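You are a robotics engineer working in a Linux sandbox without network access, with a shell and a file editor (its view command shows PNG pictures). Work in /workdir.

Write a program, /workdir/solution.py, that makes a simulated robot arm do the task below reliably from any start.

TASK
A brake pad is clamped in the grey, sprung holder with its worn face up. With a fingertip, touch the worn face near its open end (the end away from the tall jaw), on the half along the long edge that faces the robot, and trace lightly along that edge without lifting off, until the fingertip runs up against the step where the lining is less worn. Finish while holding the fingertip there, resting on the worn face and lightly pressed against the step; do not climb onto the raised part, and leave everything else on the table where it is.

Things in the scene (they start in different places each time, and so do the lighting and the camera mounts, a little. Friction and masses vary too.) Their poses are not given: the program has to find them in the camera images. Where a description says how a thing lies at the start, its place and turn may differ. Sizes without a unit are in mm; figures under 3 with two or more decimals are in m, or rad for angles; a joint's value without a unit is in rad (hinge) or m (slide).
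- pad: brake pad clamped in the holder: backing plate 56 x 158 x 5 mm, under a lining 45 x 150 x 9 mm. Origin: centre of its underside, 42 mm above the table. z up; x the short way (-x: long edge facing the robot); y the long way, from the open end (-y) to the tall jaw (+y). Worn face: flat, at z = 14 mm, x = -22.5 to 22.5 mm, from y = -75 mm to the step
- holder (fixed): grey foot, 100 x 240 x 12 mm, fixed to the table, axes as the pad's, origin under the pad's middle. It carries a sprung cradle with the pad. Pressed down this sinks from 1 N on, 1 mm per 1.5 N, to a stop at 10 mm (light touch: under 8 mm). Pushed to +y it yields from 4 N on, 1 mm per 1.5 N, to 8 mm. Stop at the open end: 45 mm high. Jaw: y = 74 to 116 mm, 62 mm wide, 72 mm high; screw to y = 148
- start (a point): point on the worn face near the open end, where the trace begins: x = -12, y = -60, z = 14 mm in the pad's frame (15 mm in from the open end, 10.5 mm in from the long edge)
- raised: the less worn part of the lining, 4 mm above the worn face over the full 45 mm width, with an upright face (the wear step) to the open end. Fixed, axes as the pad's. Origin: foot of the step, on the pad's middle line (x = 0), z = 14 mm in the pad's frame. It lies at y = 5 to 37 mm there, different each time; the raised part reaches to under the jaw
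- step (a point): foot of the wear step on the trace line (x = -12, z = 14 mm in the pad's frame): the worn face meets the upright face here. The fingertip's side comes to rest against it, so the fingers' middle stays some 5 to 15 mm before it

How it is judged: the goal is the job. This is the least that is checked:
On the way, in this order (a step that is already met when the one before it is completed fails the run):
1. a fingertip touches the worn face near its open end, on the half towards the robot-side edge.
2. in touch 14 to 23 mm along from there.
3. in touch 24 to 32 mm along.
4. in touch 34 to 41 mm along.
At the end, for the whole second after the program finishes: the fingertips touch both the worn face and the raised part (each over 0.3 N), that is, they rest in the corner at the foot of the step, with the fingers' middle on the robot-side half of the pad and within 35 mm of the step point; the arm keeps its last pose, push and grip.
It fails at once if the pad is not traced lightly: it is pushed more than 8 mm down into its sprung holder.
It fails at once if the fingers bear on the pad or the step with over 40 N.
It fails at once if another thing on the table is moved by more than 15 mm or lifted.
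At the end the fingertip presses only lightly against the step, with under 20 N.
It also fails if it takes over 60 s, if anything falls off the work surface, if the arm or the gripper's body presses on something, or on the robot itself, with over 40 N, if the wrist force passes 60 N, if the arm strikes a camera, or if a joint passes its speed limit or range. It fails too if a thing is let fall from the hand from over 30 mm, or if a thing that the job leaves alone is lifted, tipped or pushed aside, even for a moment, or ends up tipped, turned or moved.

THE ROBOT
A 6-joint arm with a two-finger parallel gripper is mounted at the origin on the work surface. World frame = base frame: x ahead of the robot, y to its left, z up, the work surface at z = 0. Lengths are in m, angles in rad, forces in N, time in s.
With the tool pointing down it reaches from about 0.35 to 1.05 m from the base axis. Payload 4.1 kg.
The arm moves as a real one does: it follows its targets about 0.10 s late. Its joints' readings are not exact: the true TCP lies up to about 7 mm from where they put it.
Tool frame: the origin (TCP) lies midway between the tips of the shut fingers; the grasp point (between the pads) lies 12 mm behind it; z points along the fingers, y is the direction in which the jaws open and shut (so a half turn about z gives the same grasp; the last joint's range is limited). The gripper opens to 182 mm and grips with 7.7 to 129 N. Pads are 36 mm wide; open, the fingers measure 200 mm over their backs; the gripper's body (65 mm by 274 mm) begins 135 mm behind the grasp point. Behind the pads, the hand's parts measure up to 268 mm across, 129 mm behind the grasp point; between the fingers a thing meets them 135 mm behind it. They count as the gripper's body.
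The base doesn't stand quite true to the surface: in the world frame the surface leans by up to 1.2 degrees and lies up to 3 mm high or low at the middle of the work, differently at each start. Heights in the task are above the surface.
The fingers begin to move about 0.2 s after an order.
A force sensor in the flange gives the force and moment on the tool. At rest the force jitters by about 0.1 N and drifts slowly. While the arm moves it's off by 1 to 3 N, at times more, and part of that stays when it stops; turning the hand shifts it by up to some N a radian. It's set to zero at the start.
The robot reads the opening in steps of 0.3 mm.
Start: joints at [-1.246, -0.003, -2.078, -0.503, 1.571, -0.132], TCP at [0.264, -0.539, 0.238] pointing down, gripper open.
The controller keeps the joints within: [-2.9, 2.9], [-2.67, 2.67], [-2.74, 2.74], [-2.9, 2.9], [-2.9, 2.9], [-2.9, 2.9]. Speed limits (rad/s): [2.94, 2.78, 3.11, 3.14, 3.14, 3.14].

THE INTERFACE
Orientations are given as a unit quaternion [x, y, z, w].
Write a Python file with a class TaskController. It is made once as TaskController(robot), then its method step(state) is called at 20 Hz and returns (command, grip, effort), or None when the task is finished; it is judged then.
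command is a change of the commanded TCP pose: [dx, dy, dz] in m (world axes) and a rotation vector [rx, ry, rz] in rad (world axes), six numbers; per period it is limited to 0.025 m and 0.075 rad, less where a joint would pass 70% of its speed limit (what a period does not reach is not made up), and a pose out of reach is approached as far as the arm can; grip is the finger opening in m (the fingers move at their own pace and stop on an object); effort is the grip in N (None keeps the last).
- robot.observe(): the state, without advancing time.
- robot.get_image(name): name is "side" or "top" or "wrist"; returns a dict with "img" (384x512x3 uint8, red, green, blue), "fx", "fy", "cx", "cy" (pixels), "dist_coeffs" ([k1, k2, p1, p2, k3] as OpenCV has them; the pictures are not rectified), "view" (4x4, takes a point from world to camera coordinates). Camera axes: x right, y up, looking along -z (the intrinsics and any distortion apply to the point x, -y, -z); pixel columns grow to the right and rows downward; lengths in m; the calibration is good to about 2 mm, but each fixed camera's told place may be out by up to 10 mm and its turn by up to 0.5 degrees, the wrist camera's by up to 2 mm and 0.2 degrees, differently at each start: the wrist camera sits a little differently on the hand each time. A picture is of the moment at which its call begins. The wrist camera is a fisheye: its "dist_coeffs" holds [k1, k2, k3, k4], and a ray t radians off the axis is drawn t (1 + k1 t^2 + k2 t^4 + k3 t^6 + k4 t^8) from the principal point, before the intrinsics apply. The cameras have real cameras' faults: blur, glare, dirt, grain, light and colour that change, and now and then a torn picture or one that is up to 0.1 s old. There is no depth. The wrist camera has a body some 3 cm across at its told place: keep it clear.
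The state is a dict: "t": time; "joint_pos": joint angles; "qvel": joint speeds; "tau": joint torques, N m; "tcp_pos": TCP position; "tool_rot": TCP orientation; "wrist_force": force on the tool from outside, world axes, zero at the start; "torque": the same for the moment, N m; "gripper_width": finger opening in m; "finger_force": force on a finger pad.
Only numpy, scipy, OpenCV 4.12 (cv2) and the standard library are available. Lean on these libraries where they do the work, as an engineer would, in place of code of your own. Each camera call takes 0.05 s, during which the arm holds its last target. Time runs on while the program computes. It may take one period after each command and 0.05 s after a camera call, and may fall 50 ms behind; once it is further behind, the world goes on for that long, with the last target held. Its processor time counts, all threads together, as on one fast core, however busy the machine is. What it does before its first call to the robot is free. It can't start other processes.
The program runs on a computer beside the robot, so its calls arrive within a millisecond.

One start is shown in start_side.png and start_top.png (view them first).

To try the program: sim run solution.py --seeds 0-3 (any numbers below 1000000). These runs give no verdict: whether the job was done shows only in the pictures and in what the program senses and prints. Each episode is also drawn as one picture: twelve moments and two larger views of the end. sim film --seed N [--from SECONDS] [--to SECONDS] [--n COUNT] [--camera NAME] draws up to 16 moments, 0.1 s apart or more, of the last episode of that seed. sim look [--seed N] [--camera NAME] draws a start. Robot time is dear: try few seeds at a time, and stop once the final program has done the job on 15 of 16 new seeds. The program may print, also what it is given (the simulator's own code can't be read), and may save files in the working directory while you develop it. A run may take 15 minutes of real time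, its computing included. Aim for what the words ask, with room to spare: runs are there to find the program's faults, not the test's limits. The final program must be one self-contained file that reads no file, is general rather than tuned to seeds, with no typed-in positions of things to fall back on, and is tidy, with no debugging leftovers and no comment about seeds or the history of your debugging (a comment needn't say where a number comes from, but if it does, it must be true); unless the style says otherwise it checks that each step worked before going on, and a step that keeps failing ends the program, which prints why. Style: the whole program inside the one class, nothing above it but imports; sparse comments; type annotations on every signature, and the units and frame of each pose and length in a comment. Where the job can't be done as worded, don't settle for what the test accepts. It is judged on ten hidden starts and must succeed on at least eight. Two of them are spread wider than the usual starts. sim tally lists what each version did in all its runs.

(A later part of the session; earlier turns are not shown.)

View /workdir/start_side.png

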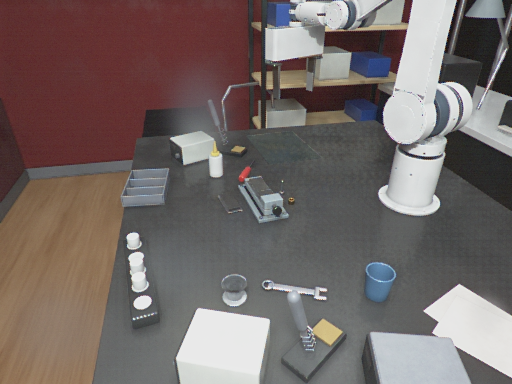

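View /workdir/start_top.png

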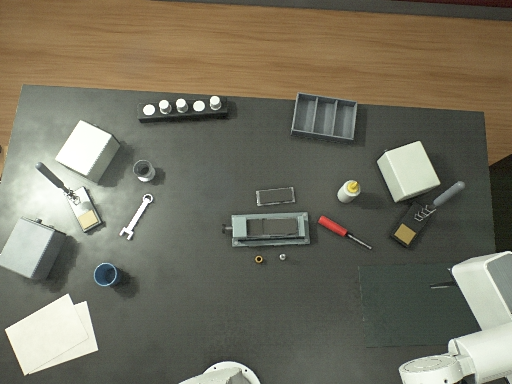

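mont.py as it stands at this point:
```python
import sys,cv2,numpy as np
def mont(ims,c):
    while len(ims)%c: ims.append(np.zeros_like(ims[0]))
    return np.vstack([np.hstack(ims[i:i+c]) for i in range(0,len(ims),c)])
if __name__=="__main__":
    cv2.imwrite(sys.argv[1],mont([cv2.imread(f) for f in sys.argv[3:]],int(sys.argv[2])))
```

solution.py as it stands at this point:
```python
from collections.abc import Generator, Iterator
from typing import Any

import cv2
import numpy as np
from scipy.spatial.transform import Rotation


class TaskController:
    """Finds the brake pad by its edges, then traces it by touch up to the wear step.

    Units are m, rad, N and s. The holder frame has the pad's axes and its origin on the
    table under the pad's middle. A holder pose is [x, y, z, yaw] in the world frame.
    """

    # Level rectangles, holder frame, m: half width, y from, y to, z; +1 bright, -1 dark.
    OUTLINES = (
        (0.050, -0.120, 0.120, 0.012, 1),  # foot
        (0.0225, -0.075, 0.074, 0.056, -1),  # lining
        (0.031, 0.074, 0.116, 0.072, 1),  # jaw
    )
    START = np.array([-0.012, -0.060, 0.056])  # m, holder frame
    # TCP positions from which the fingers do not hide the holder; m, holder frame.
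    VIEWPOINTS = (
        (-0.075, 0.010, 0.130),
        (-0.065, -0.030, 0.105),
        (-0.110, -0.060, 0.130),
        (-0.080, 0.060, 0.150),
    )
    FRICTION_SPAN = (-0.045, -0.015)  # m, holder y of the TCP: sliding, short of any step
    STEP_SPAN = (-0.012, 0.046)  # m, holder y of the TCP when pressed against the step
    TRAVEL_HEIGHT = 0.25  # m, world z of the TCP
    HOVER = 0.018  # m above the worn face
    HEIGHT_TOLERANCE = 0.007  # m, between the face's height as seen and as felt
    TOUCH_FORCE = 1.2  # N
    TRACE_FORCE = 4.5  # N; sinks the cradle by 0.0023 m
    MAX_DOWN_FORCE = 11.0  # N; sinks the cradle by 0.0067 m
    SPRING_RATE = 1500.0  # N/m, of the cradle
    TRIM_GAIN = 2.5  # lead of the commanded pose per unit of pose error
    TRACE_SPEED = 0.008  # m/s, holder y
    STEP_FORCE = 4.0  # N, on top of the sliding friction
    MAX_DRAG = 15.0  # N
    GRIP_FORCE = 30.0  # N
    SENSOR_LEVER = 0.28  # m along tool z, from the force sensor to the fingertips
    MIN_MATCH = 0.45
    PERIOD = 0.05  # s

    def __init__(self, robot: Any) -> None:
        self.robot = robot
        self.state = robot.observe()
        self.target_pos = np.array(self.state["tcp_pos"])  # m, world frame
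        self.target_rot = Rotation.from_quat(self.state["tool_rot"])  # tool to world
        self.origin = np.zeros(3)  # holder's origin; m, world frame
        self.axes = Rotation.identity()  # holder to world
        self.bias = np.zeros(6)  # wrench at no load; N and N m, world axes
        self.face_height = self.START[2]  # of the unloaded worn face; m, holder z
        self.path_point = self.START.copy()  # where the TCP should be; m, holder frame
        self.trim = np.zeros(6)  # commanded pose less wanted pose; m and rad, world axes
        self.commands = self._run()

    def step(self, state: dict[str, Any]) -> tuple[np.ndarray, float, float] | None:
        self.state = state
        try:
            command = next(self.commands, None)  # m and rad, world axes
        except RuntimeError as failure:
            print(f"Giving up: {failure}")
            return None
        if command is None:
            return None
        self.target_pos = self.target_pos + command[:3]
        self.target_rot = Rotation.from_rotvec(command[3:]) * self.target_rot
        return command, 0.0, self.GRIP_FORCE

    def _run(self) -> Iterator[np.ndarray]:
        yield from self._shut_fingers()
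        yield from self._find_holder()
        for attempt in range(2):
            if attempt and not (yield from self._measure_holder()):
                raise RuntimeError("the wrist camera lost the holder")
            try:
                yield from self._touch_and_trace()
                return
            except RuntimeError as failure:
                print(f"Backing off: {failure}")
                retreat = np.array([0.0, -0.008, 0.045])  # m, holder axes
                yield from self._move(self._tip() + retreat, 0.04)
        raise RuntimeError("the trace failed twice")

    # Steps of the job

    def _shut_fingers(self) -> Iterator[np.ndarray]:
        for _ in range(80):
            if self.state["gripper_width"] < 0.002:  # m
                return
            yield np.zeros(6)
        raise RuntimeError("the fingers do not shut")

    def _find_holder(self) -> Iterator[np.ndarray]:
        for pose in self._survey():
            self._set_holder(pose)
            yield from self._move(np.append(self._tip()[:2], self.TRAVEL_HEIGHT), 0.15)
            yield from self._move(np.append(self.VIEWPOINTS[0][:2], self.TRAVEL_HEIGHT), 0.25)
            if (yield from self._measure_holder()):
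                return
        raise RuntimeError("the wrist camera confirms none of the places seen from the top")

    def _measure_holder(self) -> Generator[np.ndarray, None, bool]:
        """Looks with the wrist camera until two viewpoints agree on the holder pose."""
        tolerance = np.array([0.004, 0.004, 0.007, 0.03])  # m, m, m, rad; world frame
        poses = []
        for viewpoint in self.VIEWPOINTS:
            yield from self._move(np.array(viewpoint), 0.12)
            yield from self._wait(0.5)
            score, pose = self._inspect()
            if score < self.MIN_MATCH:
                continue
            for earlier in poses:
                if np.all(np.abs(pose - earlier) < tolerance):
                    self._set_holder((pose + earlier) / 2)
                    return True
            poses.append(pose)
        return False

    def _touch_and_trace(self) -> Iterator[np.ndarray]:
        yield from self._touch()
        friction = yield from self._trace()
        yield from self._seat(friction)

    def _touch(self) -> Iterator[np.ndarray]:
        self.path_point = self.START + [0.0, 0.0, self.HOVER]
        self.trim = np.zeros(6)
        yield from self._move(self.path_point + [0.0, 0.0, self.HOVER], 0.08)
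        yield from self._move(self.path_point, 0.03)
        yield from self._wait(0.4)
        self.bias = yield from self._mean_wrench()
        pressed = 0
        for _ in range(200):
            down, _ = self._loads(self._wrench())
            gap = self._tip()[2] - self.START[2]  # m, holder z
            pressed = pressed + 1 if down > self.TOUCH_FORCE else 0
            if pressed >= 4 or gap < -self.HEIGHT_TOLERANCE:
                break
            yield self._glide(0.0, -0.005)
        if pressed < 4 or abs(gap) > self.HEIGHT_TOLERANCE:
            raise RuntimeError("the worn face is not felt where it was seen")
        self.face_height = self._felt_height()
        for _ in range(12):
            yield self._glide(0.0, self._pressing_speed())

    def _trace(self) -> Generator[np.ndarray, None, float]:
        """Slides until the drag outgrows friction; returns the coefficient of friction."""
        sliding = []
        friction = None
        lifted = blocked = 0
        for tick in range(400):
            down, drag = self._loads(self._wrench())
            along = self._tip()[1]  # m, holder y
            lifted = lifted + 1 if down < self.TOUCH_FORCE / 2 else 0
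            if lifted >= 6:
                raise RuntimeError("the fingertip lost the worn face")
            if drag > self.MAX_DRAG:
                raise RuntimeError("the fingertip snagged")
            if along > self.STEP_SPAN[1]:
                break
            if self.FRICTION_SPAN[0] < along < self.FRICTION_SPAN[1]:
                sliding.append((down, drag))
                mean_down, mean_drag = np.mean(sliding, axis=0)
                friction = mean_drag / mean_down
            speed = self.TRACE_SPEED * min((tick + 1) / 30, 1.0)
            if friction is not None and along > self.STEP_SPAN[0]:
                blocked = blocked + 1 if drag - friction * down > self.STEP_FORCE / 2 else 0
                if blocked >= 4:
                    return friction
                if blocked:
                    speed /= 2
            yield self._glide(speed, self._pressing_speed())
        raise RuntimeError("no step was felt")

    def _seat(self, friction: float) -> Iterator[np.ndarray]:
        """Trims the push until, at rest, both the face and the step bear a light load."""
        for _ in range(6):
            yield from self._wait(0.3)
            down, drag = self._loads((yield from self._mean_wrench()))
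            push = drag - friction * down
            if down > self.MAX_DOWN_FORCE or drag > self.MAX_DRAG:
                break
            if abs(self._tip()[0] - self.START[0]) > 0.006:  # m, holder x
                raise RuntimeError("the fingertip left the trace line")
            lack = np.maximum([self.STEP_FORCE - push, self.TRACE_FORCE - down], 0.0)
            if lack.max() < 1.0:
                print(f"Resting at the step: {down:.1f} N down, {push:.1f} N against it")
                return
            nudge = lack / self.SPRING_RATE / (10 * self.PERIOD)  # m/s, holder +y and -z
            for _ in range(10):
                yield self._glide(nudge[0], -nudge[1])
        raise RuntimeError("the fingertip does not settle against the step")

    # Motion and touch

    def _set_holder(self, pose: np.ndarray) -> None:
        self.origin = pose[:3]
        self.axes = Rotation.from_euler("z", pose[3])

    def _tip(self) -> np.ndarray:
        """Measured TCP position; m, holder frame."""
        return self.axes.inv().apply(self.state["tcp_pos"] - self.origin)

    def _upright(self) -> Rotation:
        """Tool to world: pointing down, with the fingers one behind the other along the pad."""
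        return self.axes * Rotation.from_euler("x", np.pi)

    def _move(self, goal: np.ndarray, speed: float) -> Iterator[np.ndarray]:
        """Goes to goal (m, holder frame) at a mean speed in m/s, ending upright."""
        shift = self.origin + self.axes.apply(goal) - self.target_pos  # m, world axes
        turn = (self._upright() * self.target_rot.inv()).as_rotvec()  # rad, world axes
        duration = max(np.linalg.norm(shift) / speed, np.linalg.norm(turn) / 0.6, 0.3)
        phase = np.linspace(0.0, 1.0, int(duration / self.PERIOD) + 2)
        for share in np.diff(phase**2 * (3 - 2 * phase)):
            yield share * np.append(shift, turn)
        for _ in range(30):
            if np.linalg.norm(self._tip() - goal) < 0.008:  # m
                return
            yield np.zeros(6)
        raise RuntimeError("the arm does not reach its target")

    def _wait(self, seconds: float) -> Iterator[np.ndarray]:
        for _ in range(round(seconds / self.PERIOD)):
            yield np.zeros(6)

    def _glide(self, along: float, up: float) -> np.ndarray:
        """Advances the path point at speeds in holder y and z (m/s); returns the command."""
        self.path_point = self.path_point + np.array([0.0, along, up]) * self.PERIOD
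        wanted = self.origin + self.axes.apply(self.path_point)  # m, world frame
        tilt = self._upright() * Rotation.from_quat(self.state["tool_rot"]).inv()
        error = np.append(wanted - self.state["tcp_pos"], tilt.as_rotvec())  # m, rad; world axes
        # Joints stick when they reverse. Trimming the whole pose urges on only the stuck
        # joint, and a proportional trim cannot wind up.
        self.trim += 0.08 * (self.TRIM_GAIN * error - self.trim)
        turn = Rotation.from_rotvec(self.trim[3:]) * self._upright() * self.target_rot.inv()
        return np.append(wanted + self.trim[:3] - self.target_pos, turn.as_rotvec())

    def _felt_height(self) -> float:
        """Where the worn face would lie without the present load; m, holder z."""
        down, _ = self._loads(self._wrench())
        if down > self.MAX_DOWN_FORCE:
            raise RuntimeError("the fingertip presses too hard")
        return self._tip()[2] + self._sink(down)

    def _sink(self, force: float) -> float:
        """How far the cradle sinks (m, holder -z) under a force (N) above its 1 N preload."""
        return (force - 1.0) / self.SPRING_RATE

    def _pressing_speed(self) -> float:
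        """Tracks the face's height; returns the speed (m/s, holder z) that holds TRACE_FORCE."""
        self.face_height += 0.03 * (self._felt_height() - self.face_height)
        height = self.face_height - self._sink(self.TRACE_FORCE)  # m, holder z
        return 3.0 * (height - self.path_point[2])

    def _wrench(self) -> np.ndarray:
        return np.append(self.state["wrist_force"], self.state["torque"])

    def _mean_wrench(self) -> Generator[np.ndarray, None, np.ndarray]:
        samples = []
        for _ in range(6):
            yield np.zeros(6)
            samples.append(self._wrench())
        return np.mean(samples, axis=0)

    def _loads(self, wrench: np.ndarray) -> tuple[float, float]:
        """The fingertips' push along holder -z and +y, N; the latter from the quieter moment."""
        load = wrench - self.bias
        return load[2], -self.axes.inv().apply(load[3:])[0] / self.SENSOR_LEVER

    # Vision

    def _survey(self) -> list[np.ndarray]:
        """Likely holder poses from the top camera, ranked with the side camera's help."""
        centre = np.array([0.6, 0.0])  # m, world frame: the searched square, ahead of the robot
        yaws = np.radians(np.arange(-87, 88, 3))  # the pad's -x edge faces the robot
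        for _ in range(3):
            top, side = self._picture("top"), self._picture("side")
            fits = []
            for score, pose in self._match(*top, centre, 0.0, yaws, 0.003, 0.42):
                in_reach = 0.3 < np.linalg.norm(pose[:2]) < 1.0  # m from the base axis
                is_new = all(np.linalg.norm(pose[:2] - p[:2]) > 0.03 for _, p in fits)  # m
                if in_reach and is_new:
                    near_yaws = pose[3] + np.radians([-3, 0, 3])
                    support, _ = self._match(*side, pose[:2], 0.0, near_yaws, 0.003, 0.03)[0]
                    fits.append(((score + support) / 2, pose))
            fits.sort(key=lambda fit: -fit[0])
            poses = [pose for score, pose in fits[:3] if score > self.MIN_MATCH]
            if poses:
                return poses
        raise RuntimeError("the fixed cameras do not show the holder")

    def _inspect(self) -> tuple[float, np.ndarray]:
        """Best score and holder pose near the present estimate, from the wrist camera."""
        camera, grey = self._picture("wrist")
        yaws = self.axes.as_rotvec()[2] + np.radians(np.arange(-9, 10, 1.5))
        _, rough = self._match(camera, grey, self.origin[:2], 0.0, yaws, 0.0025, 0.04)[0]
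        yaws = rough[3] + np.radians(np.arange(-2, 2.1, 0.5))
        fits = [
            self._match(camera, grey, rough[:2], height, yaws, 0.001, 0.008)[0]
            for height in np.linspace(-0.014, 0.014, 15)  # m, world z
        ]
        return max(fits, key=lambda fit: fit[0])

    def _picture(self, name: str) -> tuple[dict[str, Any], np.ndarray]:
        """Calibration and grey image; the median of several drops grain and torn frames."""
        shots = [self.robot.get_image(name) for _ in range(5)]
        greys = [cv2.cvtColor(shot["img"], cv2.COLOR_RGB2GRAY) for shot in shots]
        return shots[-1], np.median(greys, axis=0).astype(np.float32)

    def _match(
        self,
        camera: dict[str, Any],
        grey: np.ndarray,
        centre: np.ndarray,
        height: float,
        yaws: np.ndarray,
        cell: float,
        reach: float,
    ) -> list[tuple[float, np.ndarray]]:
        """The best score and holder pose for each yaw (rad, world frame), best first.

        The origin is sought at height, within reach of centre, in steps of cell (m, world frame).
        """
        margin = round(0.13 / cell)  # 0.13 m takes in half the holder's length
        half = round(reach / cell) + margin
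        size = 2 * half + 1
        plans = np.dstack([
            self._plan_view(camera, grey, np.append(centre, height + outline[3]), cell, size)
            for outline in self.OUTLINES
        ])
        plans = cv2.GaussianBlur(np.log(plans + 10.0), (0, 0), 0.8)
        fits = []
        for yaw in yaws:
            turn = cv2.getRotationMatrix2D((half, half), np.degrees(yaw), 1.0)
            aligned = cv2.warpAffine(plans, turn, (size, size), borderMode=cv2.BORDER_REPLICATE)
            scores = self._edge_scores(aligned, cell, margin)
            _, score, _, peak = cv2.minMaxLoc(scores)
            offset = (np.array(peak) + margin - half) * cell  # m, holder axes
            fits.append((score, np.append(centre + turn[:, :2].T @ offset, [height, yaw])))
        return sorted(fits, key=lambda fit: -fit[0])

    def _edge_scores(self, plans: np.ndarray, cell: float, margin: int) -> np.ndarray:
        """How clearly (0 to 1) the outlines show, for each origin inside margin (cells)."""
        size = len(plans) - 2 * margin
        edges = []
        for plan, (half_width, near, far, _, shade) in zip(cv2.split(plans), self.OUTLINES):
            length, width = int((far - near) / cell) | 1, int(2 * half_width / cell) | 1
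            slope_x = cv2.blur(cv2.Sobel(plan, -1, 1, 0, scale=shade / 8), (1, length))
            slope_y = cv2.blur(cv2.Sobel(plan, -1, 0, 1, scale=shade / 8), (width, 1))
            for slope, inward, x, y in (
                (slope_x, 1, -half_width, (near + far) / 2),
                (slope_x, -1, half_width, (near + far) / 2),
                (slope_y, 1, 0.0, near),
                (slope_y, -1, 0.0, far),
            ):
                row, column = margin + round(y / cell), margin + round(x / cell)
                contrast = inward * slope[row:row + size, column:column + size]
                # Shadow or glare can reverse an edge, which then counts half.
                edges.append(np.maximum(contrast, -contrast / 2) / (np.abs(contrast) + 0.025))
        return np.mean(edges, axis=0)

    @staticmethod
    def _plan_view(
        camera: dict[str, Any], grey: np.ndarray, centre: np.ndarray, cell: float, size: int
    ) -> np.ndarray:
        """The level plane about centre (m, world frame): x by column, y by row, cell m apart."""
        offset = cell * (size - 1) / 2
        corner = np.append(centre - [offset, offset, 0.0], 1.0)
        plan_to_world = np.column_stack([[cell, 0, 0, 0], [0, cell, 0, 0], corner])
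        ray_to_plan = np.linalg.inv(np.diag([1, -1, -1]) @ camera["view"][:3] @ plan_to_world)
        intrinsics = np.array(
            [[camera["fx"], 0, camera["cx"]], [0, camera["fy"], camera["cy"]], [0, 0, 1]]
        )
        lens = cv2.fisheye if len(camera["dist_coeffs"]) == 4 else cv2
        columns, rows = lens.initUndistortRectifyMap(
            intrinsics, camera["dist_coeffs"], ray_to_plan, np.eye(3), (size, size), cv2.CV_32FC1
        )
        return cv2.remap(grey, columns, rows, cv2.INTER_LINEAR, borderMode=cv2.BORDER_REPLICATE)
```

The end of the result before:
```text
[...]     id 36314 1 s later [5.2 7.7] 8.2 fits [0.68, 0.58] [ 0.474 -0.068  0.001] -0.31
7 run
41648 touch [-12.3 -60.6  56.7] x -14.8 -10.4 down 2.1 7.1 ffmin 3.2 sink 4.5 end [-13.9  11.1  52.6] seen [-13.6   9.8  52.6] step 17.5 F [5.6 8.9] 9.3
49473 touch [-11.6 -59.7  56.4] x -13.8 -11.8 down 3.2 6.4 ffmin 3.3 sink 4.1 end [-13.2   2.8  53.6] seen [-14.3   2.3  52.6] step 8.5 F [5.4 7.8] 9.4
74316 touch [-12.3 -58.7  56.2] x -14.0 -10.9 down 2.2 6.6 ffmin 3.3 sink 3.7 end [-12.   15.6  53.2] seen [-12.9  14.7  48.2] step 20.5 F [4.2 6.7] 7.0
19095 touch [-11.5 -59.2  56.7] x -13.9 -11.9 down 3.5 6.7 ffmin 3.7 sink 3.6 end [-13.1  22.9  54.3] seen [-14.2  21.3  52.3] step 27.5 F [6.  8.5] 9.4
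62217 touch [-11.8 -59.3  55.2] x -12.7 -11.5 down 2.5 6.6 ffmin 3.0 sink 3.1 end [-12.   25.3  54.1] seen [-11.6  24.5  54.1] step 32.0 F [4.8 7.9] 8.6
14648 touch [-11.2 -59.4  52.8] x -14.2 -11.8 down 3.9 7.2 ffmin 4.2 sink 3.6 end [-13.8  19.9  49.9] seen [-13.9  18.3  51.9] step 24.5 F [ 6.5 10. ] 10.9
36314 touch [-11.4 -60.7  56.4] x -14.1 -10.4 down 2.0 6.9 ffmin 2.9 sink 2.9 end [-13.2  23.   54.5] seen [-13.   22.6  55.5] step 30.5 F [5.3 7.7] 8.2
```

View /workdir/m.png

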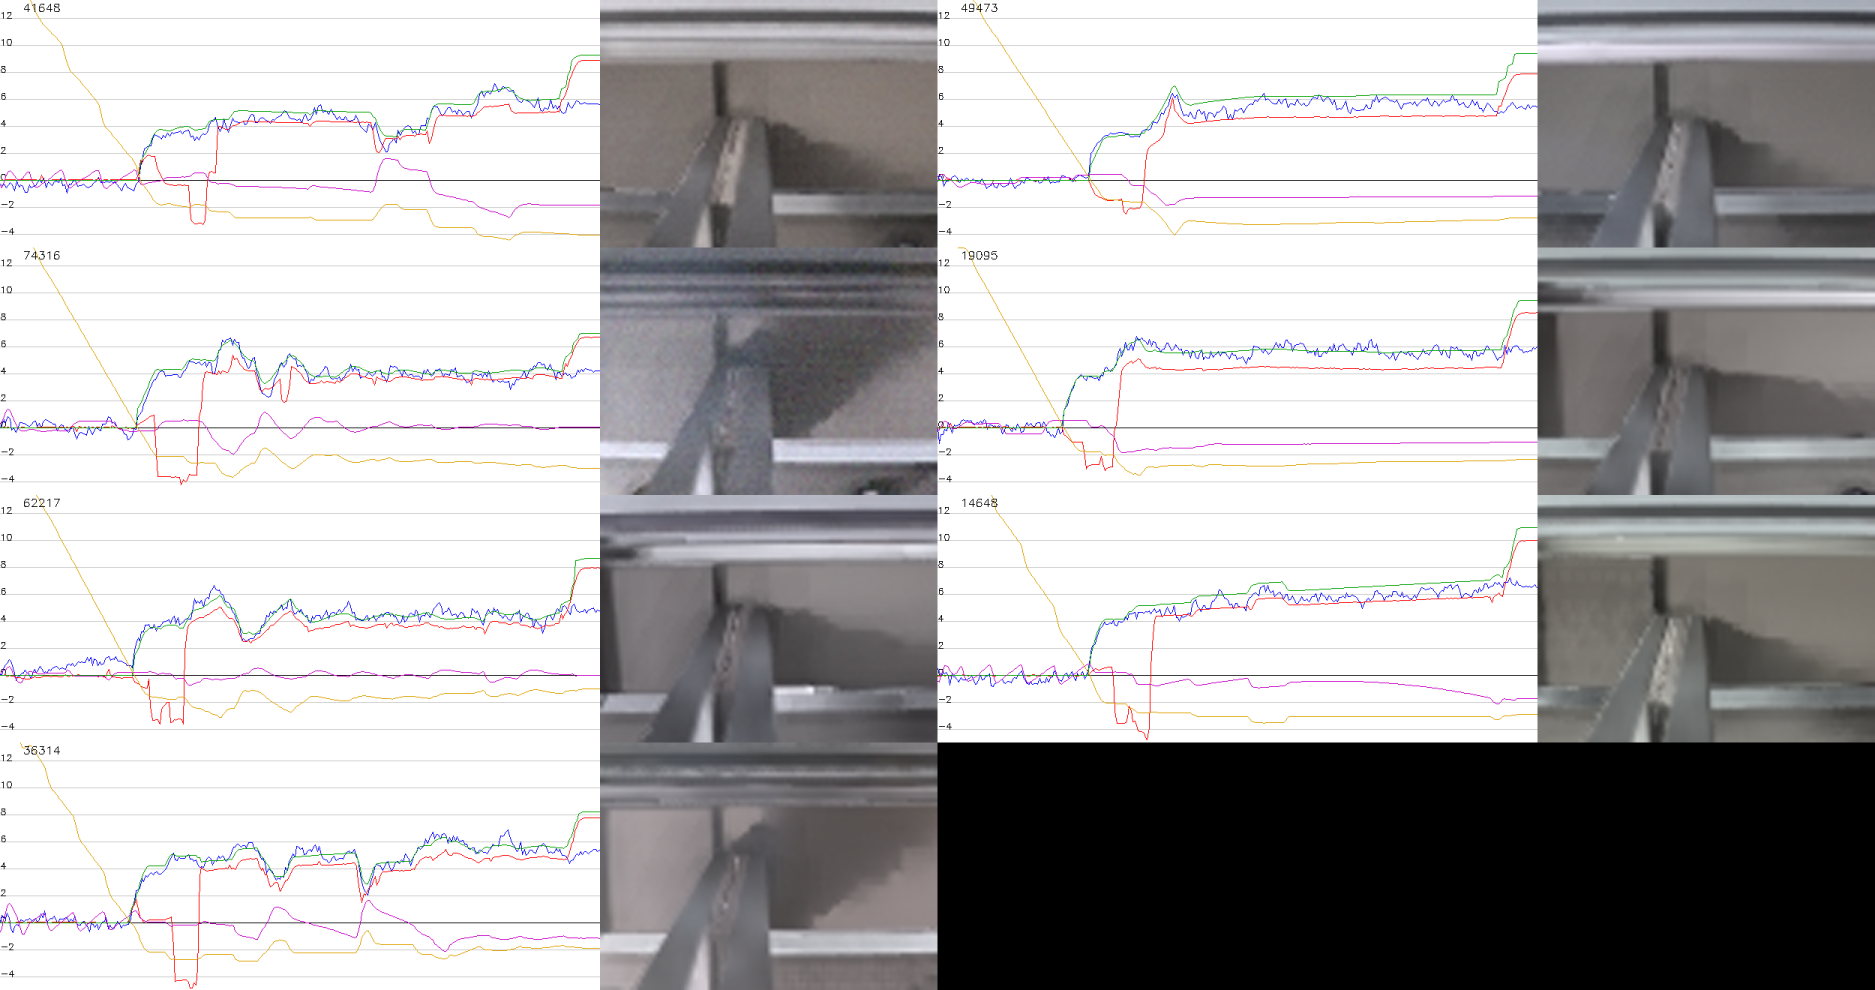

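```bash
cd /workdir; { sed -n '1,8p' ed.py; cat <<'E'
rep("    TOUCH_FORCE = 1.2  # N\n","    TOUCH_FORCE = 0.3  # N, on a finger pad\n")
rep("HEIGHT_TOLERANCE = 0.007","HEIGHT_TOLERANCE = 0.008")
rep("""            pressed = pressed + 1 if down > self.TOUCH_FORCE else 0
            if pressed >= 4 or gap < -self.HEIGHT_TOLERANCE:
                break
""","""            pressed = pressed + 1 if self._in_contact() else 0
            if pressed >= 4 or gap < -self.HEIGHT_TOLERANCE:
                break
            if not pressed:
                self.bias[2] += 0.05 * down  # the wrist sensor drifts while the arm moves
""")
rep("lifted = lifted + 1 if down < self.TOUCH_FORCE / 2 else 0\n            if lifted >= 6:","lifted = 0 if self._in_contact() else lifted + 1\n            if lifted >= 3:")
rep("    def _wrench(",'''    def _in_contact(self) -> bool:
        down, _ = self._loads(self._wrench())
        return self.state["finger_force"] > self.TOUCH_FORCE or down > self.TRACE_FORCE

    def _wrench(''')
rep("TRAVEL_HEIGHT = 0.25  # m, world z","TRAVEL_HEIGHT = 0.25  # m, holder z")
open('solution.py','w').write(s)
E
} > ed3.py; python3 ed3.py; cat solution.py tail.py > dev.py; sim run dev.py --seeds 2000-2006 | grep -v drawn; python3 ana.py 7
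```

View /workdir/m.png

```text
seed 2000: ran (30.53 s, 0.88 s of it while the program computed)
  peaks (forces smoothed over 0.04 s; joint_speed as a share of its limit): {'wrist_N': 10.22, 'joint_speed': 0.28}
  printed:
    Resting at the step: 5.1 N down, 3.4 N against it
    id 25554 1 s later [5.2 8.8] 8.5 fits [0.51, 0.55] [0.678 0.136 0.002] 0.0
seed 2001: ran (29.62 s, 1.02 s of it while the program computed)
  peaks (forces smoothed over 0.04 s; joint_speed as a share of its limit): {'wrist_N': 9.44, 'joint_speed': 0.28}
  printed:
    Resting at the step: 4.8 N down, 3.7 N against it
    id 45889 1 s later [4.9 7.8] 8.3 fits [0.67, 0.6] [ 0.543 -0.049  0.002] 0.55
seed 2002: ran (30.21 s, 0.96 s of it while the program computed)
  peaks (forces smoothed over 0.04 s; joint_speed as a share of its limit): {'wrist_N': 8.92, 'joint_speed': 0.3}
  printed:
    Resting at the step: 4.6 N down, 3.6 N against it
    id 82225 1 s later [4.5 7.7] 8.0 fits [0.66, 0.64] [0.583 0.13  0.005] -0.42
seed 2003: ran (32.39 s, 1.04 s of it while the program computed)
  peaks (forces smoothed over 0.04 s; joint_speed as a share of its limit): {'wrist_N': 10.05, 'joint_speed': 0.29}
  printed:
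    Resting at the step: 5.0 N down, 3.7 N against it
    id 56631 1 s later [5.  8.7] 8.6 fits [0.66, 0.67] [ 0.487  0.055 -0.002] 0.6
seed 2004: ran (29.55 s, 1.05 s of it while the program computed)
  peaks (forces smoothed over 0.04 s; joint_speed as a share of its limit): {'wrist_N': 11.23, 'joint_speed': 0.28}
  printed:
    Resting at the step: 5.9 N down, 3.8 N against it
    id 69614 1 s later [5.9 9.5] 9.7 fits [0.53, 0.51] [ 0.623 -0.137  0.003] 0.19
seed 2005: ran (28.52 s, 1.02 s of it while the program computed)
  peaks (forces smoothed over 0.04 s; joint_speed as a share of its limit): {'wrist_N': 10.05, 'joint_speed': 0.29}
  printed:
    Resting at the step: 4.7 N down, 3.8 N against it
    id 41759 1 s later [4.8 8.4] 8.3 fits [0.68, 0.69] [ 0.506 -0.025  0.002] 0.48
seed 2006: ran (28.36 s, 1.06 s of it while the program computed)
  peaks (forces smoothed over 0.04 s; joint_speed as a share of its limit): {'wrist_N': 10.24, 'joint_speed': 0.28}
  printed:
    Resting at the step: 5.4 N down, 4.2 N against it
    id 13961 1 s later [5.6 8.7] 9.5 fits [0.69, 0.67] [0.696 0.014 0.001] -0.17
7 run
45889 touch [-11.5 -59.5  56.7] x -13.6 -12.3 down 3.6 7.2 ffmin 4.0 sink 4.1 end [-12.8  12.6  52.7] seen [-13.8  12.1  52.7] step 19.5 F [4.9 7.8] 8.3
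82225 touch [-12.5 -59.1  55.7] x -14.2 -10.4 down 1.9 6.2 ffmin 2.6 sink 3.7 end [-11.8  20.3  52.9] seen [-12.   19.2  53.9] step 27.0 F [4.5 7.7] 8.0
25554 touch [-11.8 -61.4  58.2] x -13.9 -11.9 down 2.8 6.2 ffmin 3.4 sink 4.4 end [-12.3  20.2  53.8] seen [-14.   17.4  45.8] step 24.5 F [5.2 8.8] 8.5
56631 touch [-11.5 -59.4  58.4] x -13.9 -11.5 down 3.6 6.0 ffmin 3.9 sink 4.0 end [-12.9  32.   54.5] seen [-13.7  30.4  54.5] step 39.5 F [4.9 8.7] 8.6
41759 touch [-11.6 -59.6  55.7] x -13.5 -12.3 down 4.0 6.4 ffmin 3.9 sink 3.5 end [-13.1   2.1  53. ] seen [-14.1   0.5  53. ] step 7.0 F [4.8 8.5] 8.3
13961 touch [-11.9 -60.2  57.2] x -13.9 -12.0 down 3.6 6.2 ffmin 3.8 sink 3.9 end [-12.5   6.2  54.1] seen [-12.6   7.1  53.1] step 15.5 F [5.3 8.7] 9.5
69614 touch [-11.4 -59.   57.4] x -13.9 -11.5 down 3.2 6.8 ffmin 3.9 sink 4.0 end [-13.4  16.2  54.4] seen [-13.4  15.7  55.4] step 23.5 F [5.8 9.5] 9.7
```

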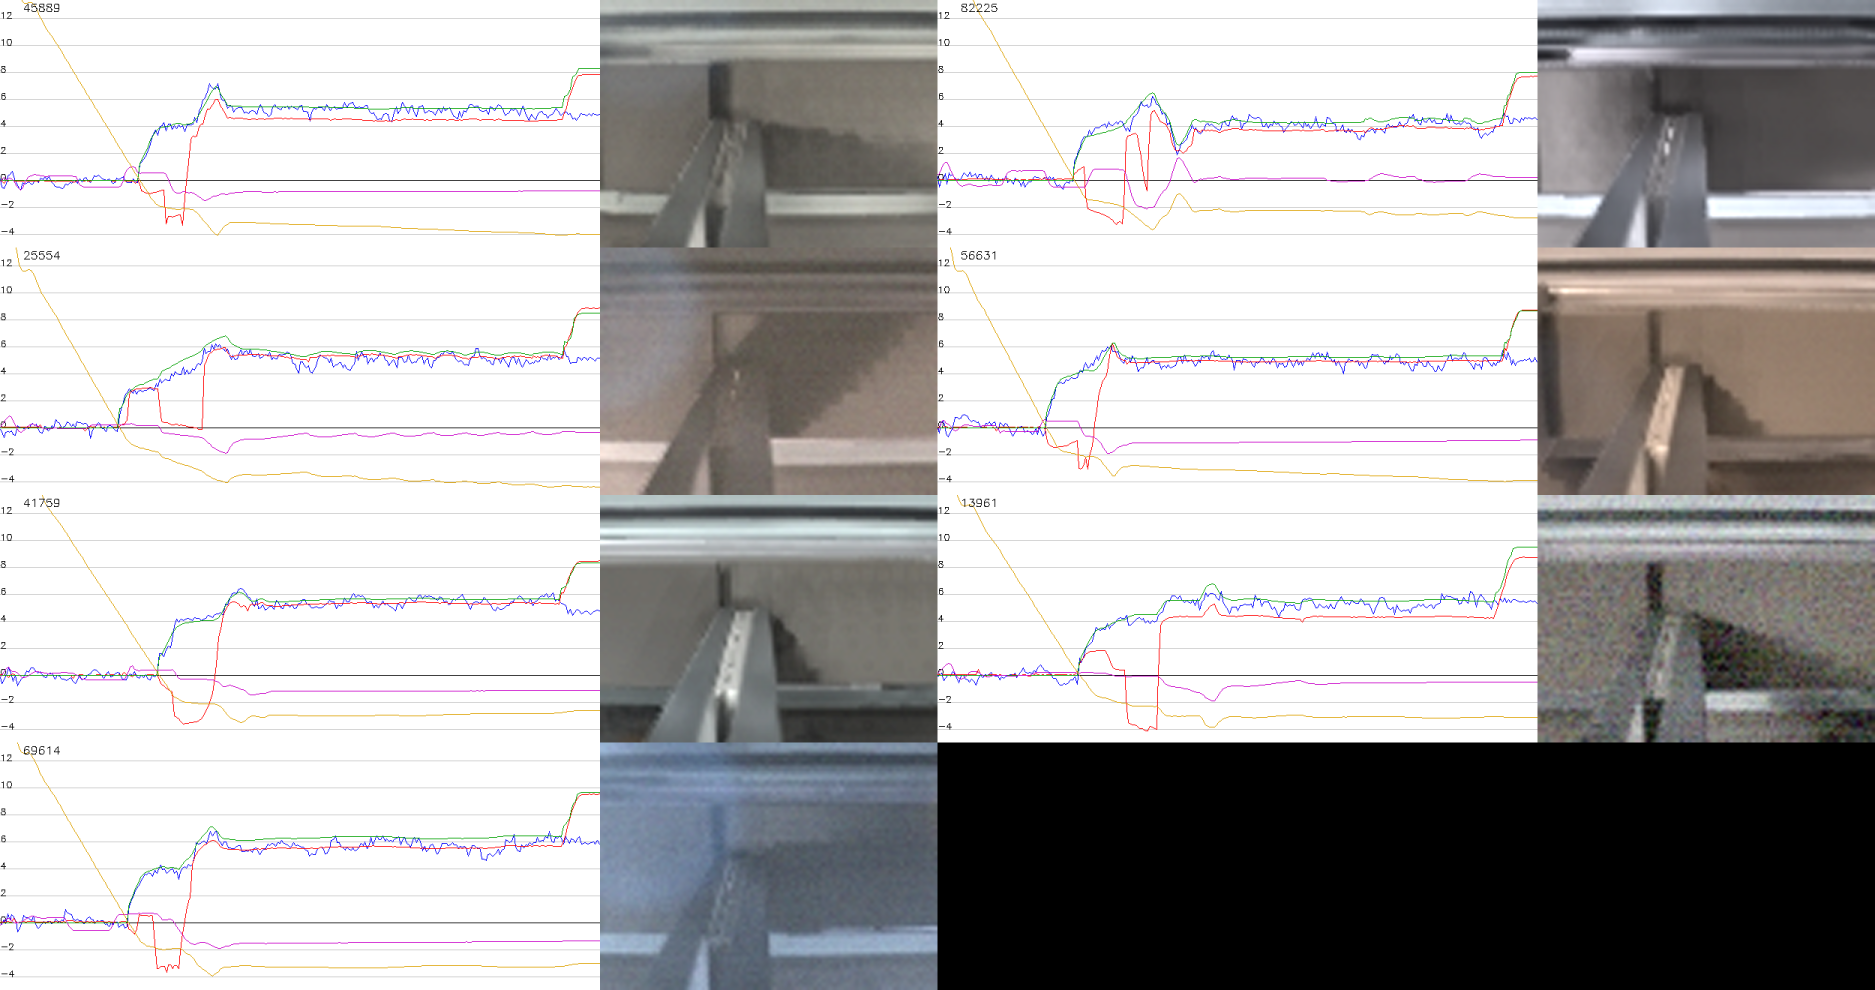

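```bash
cd /workdir; sim run dev.py --seeds 2007-2013 | grep -v drawn; python3 ana.py 7; sim run solution.py --seeds 2014-2015; python3 mont.py f.png 2 pics/film_*_2014.png pics/film_*_2015.png; sim tally
```

View /workdir/m.png

View /workdir/f.png

```text
seed 2007: ran (29.21 s, 0.91 s of it while the program computed)
  peaks (forces smoothed over 0.04 s; joint_speed as a share of its limit): {'wrist_N': 11.13, 'joint_speed': 0.28}
  printed:
    Resting at the step: 5.9 N down, 3.5 N against it
    id 62704 1 s later [6.1 8.9] 9.6 fits [0.69, 0.63] [0.679 0.005 0.004] 0.19
seed 2008: ran (27.63 s, 1.03 s of it while the program computed)
  peaks (forces smoothed over 0.04 s; joint_speed as a share of its limit): {'wrist_N': 8.8, 'joint_speed': 0.28}
  printed:
    Resting at the step: 4.8 N down, 3.1 N against it
    id 20710 1 s later [4.9 7.1] 7.9 fits [0.56, 0.53] [0.671 0.051 0.   ] -0.58
seed 2009: ran (30.34 s, 1.19 s of it while the program computed)
  peaks (forces smoothed over 0.04 s; joint_speed as a share of its limit): {'wrist_N': 9.31, 'joint_speed': 0.28}
  printed:
    Resting at the step: 3.9 N down, 3.6 N against it
    id 59935 1 s later [3.8 7. ] 8.2 fits [0.67, 0.61, 0.65] [ 0.53  -0.02   0.003] -0.1
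seed 2010: ran (30.95 s, 1.1 s of it while the program computed)
  peaks (forces smoothed over 0.04 s; joint_speed as a share of its limit): {'wrist_N': 8.73, 'joint_speed': 0.28}
  printed:
    Resting at the step: 4.5 N down, 3.5 N against it
    id 4843 1 s later [4.5 7.5] 8.0 fits [0.68, 0.67] [0.635 0.055 0.002] -0.31
seed 2011: ran (29.44 s, 0.89 s of it while the program computed)
  peaks (forces smoothed over 0.04 s; joint_speed as a share of its limit): {'wrist_N': 10.45, 'joint_speed': 0.28}
  printed:
    Resting at the step: 5.1 N down, 3.3 N against it
    id 92139 1 s later [5.1 8.7] 9.0 fits [0.74, 0.69] [ 0.602 -0.082  0.001] -0.31
seed 2012: ran (30.25 s, 1.05 s of it while the program computed)
  peaks (forces smoothed over 0.04 s; joint_speed as a share of its limit): {'wrist_N': 9.62, 'joint_speed': 0.28}
  printed:
    Resting at the step: 4.5 N down, 3.8 N against it
    id 33401 1 s later [4.5 8.4] 7.9 fits [0.68, 0.65] [ 0.455 -0.143  0.006] -0.25
seed 2013: ran (32.05 s, 1.2 s of it while the program computed)
  peaks (forces smoothed over 0.04 s; joint_speed as a share of its limit): {'wrist_N': 10.21, 'joint_speed': 0.28}
  printed:
    Resting at the step: 4.6 N down, 4.1 N against it
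    id 15566 1 s later [4.8 8.7] 8.4 fits [0.68, 0.69] [ 0.55  -0.004  0.004] 0.52
7 run
20710 touch [-12.6 -59.   56.4] x -12.5 -10.8 down 2.6 6.8 ffmin 3.1 sink 3.7 end [-11.7   6.   54. ] seen [-12.8   6.9  52. ] step 13.5 F [4.9 7.1] 7.9
59935 touch [-11.9 -59.1  56.7] x -13.7 -10.9 down 3.0 6.6 ffmin 3.5 sink 3.3 end [-11.4   9.5  55. ] seen [-10.9   9.   54. ] step 15.5 F [3.8 7. ] 8.1
62704 touch [-11.7 -59.2  56.2] x -13.3 -11.8 down 3.1 7.2 ffmin 3.7 sink 4.6 end [-12.8   9.6  52.9] seen [-12.8   9.1  54.9] step 14.5 F [5.9 8.8] 9.6
4843 touch [-12.3 -58.5  55.4] x -13.7 -10.6 down 2.3 5.8 ffmin 3.0 sink 3.4 end [-11.7  24.7  53.5] seen [-11.7  24.7  53.5] step 31.0 F [4.5 7.5] 8.0
92139 touch [-11.8 -61.2  56.4] x -13.6 -12.0 down 3.8 6.2 ffmin 4.1 sink 3.4 end [-12.7  20.9  53.7] seen [-12.7  20.4  54.7] step 26.5 F [5.  8.7] 9.0
33401 touch [-11.3 -59.8  55. ] x -12.8 -11.0 down 2.4 5.5 ffmin 3.0 sink 3.7 end [-12.3  27.2  51.4] seen [-12.2  26.   53.4] step 32.5 F [4.5 8.4] 7.9
15566 touch [-12.9 -61.3  56.9] x -14.5 -11.6 down 3.5 6.5 ffmin 3.8 sink 3.6 end [-13.1  28.1  54. ] seen [-13.1  25.3  54. ] step 33.5 F [4.6 8.7] 8.4
seed 2014: ran (32.27 s, 1.23 s of it while the program computed)
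  peaks (forces smoothed over 0.04 s; joint_speed as a share of its limit): {'wrist_N': 10.34, 'joint_speed': 0.28}
  printed:
    Resting at the step: 5.3 N down, 3.7 N against it
seed 2015: ran (27.84 s, 1.04 s of it while the program computed)
  peaks (forces smoothed over 0.04 s; joint_speed as a share of its limit): {'wrist_N': 9.26, 'joint_speed': 0.28}
  printed:
    Resting at the step: 4.9 N down, 3.4 N against it
seed 2014 drawn, picture: /workdir/pics/film_55_2014.png
seed 2015 drawn, picture: /workdir/pics/film_55_2015.png
2 run
version 1, c0.py: 13 runs, on seeds 0-12; peak wrist force 0 N, highest fall 0 mm, largest shift of a thing to be left alone 0 mm
version 2, c1.py: 3 runs, on seeds 0-2; peak wrist force 14 N, highest fall 0 mm, largest shift of a thing to be left alone 0 mm
version 3, c1.py: 4 runs, on seeds 8-11; peak wrist force 2 N, highest fall 0 mm, largest shift of a thing to be left alone 0 mm
version 4, dev.py: 4 runs, on seeds 0-3; peak wrist force 10 N, highest fall 0 mm, largest shift of a thing to be left alone 0 mm
version 5, dev.py: 4 runs, on seeds 1,8,10-11; peak wrist force 10 N, highest fall 0 mm, largest shift of a thing to be left alone 0 mm
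version 6, dev.py: 4 runs, on seeds 1,8,10-11; peak wrist force 13 N, highest fall 0 mm, largest shift of a thing to be left alone 0 mm
version 7, dev.py: 7 runs, on seeds 1000-1006; peak wrist force 13 N, highest fall 0 mm, largest shift of a thing to be left alone 0 mm
version 8, dev.py: 14 runs, on seeds 2000-2013; peak wrist force 11 N, highest fall 0 mm, largest shift of a thing to be left alone 0 mm
version 9, solution.py as it stands: 2 runs, on seeds 2014-2015; peak wrist force 10 N, highest fall 0 mm, largest shift of a thing to be left alone 0 mm
```

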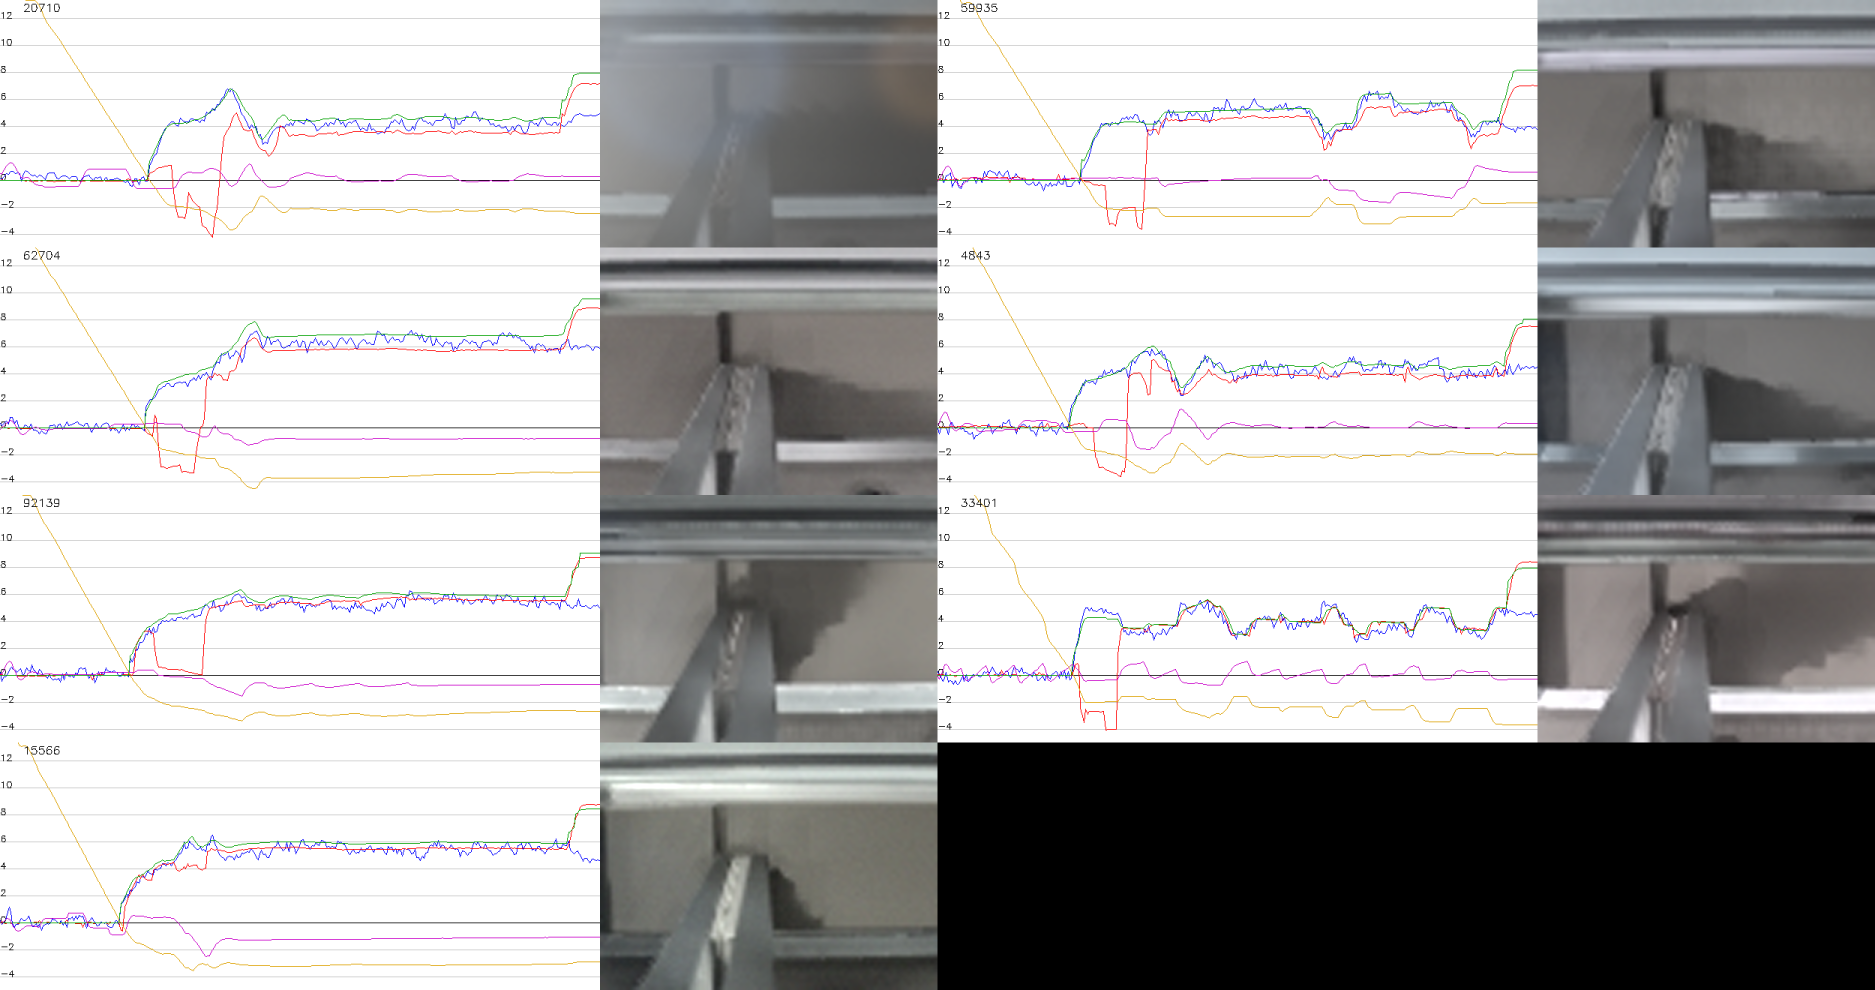

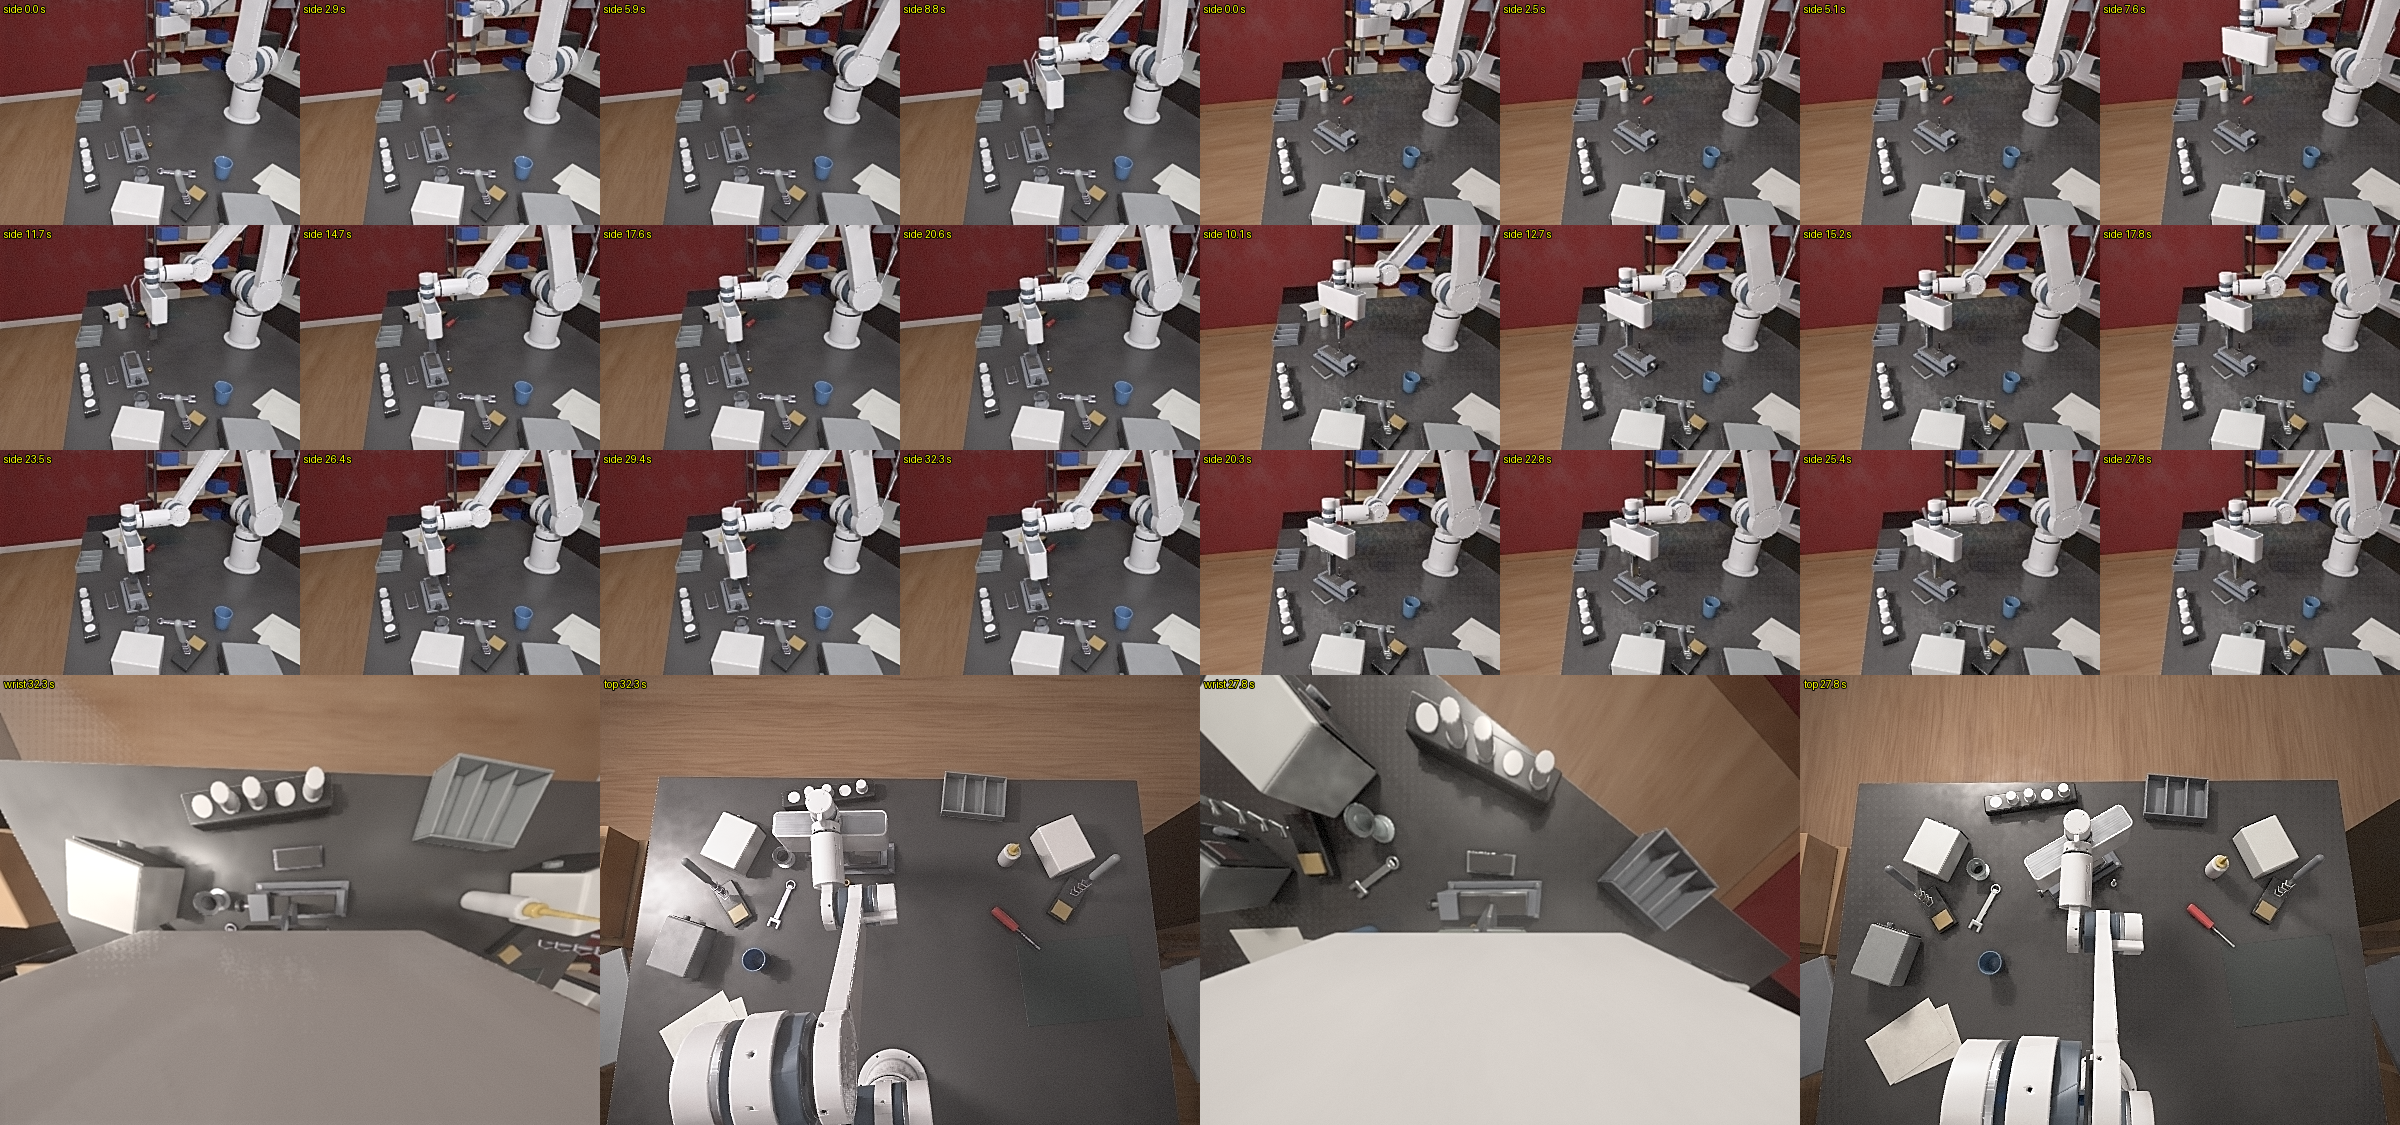

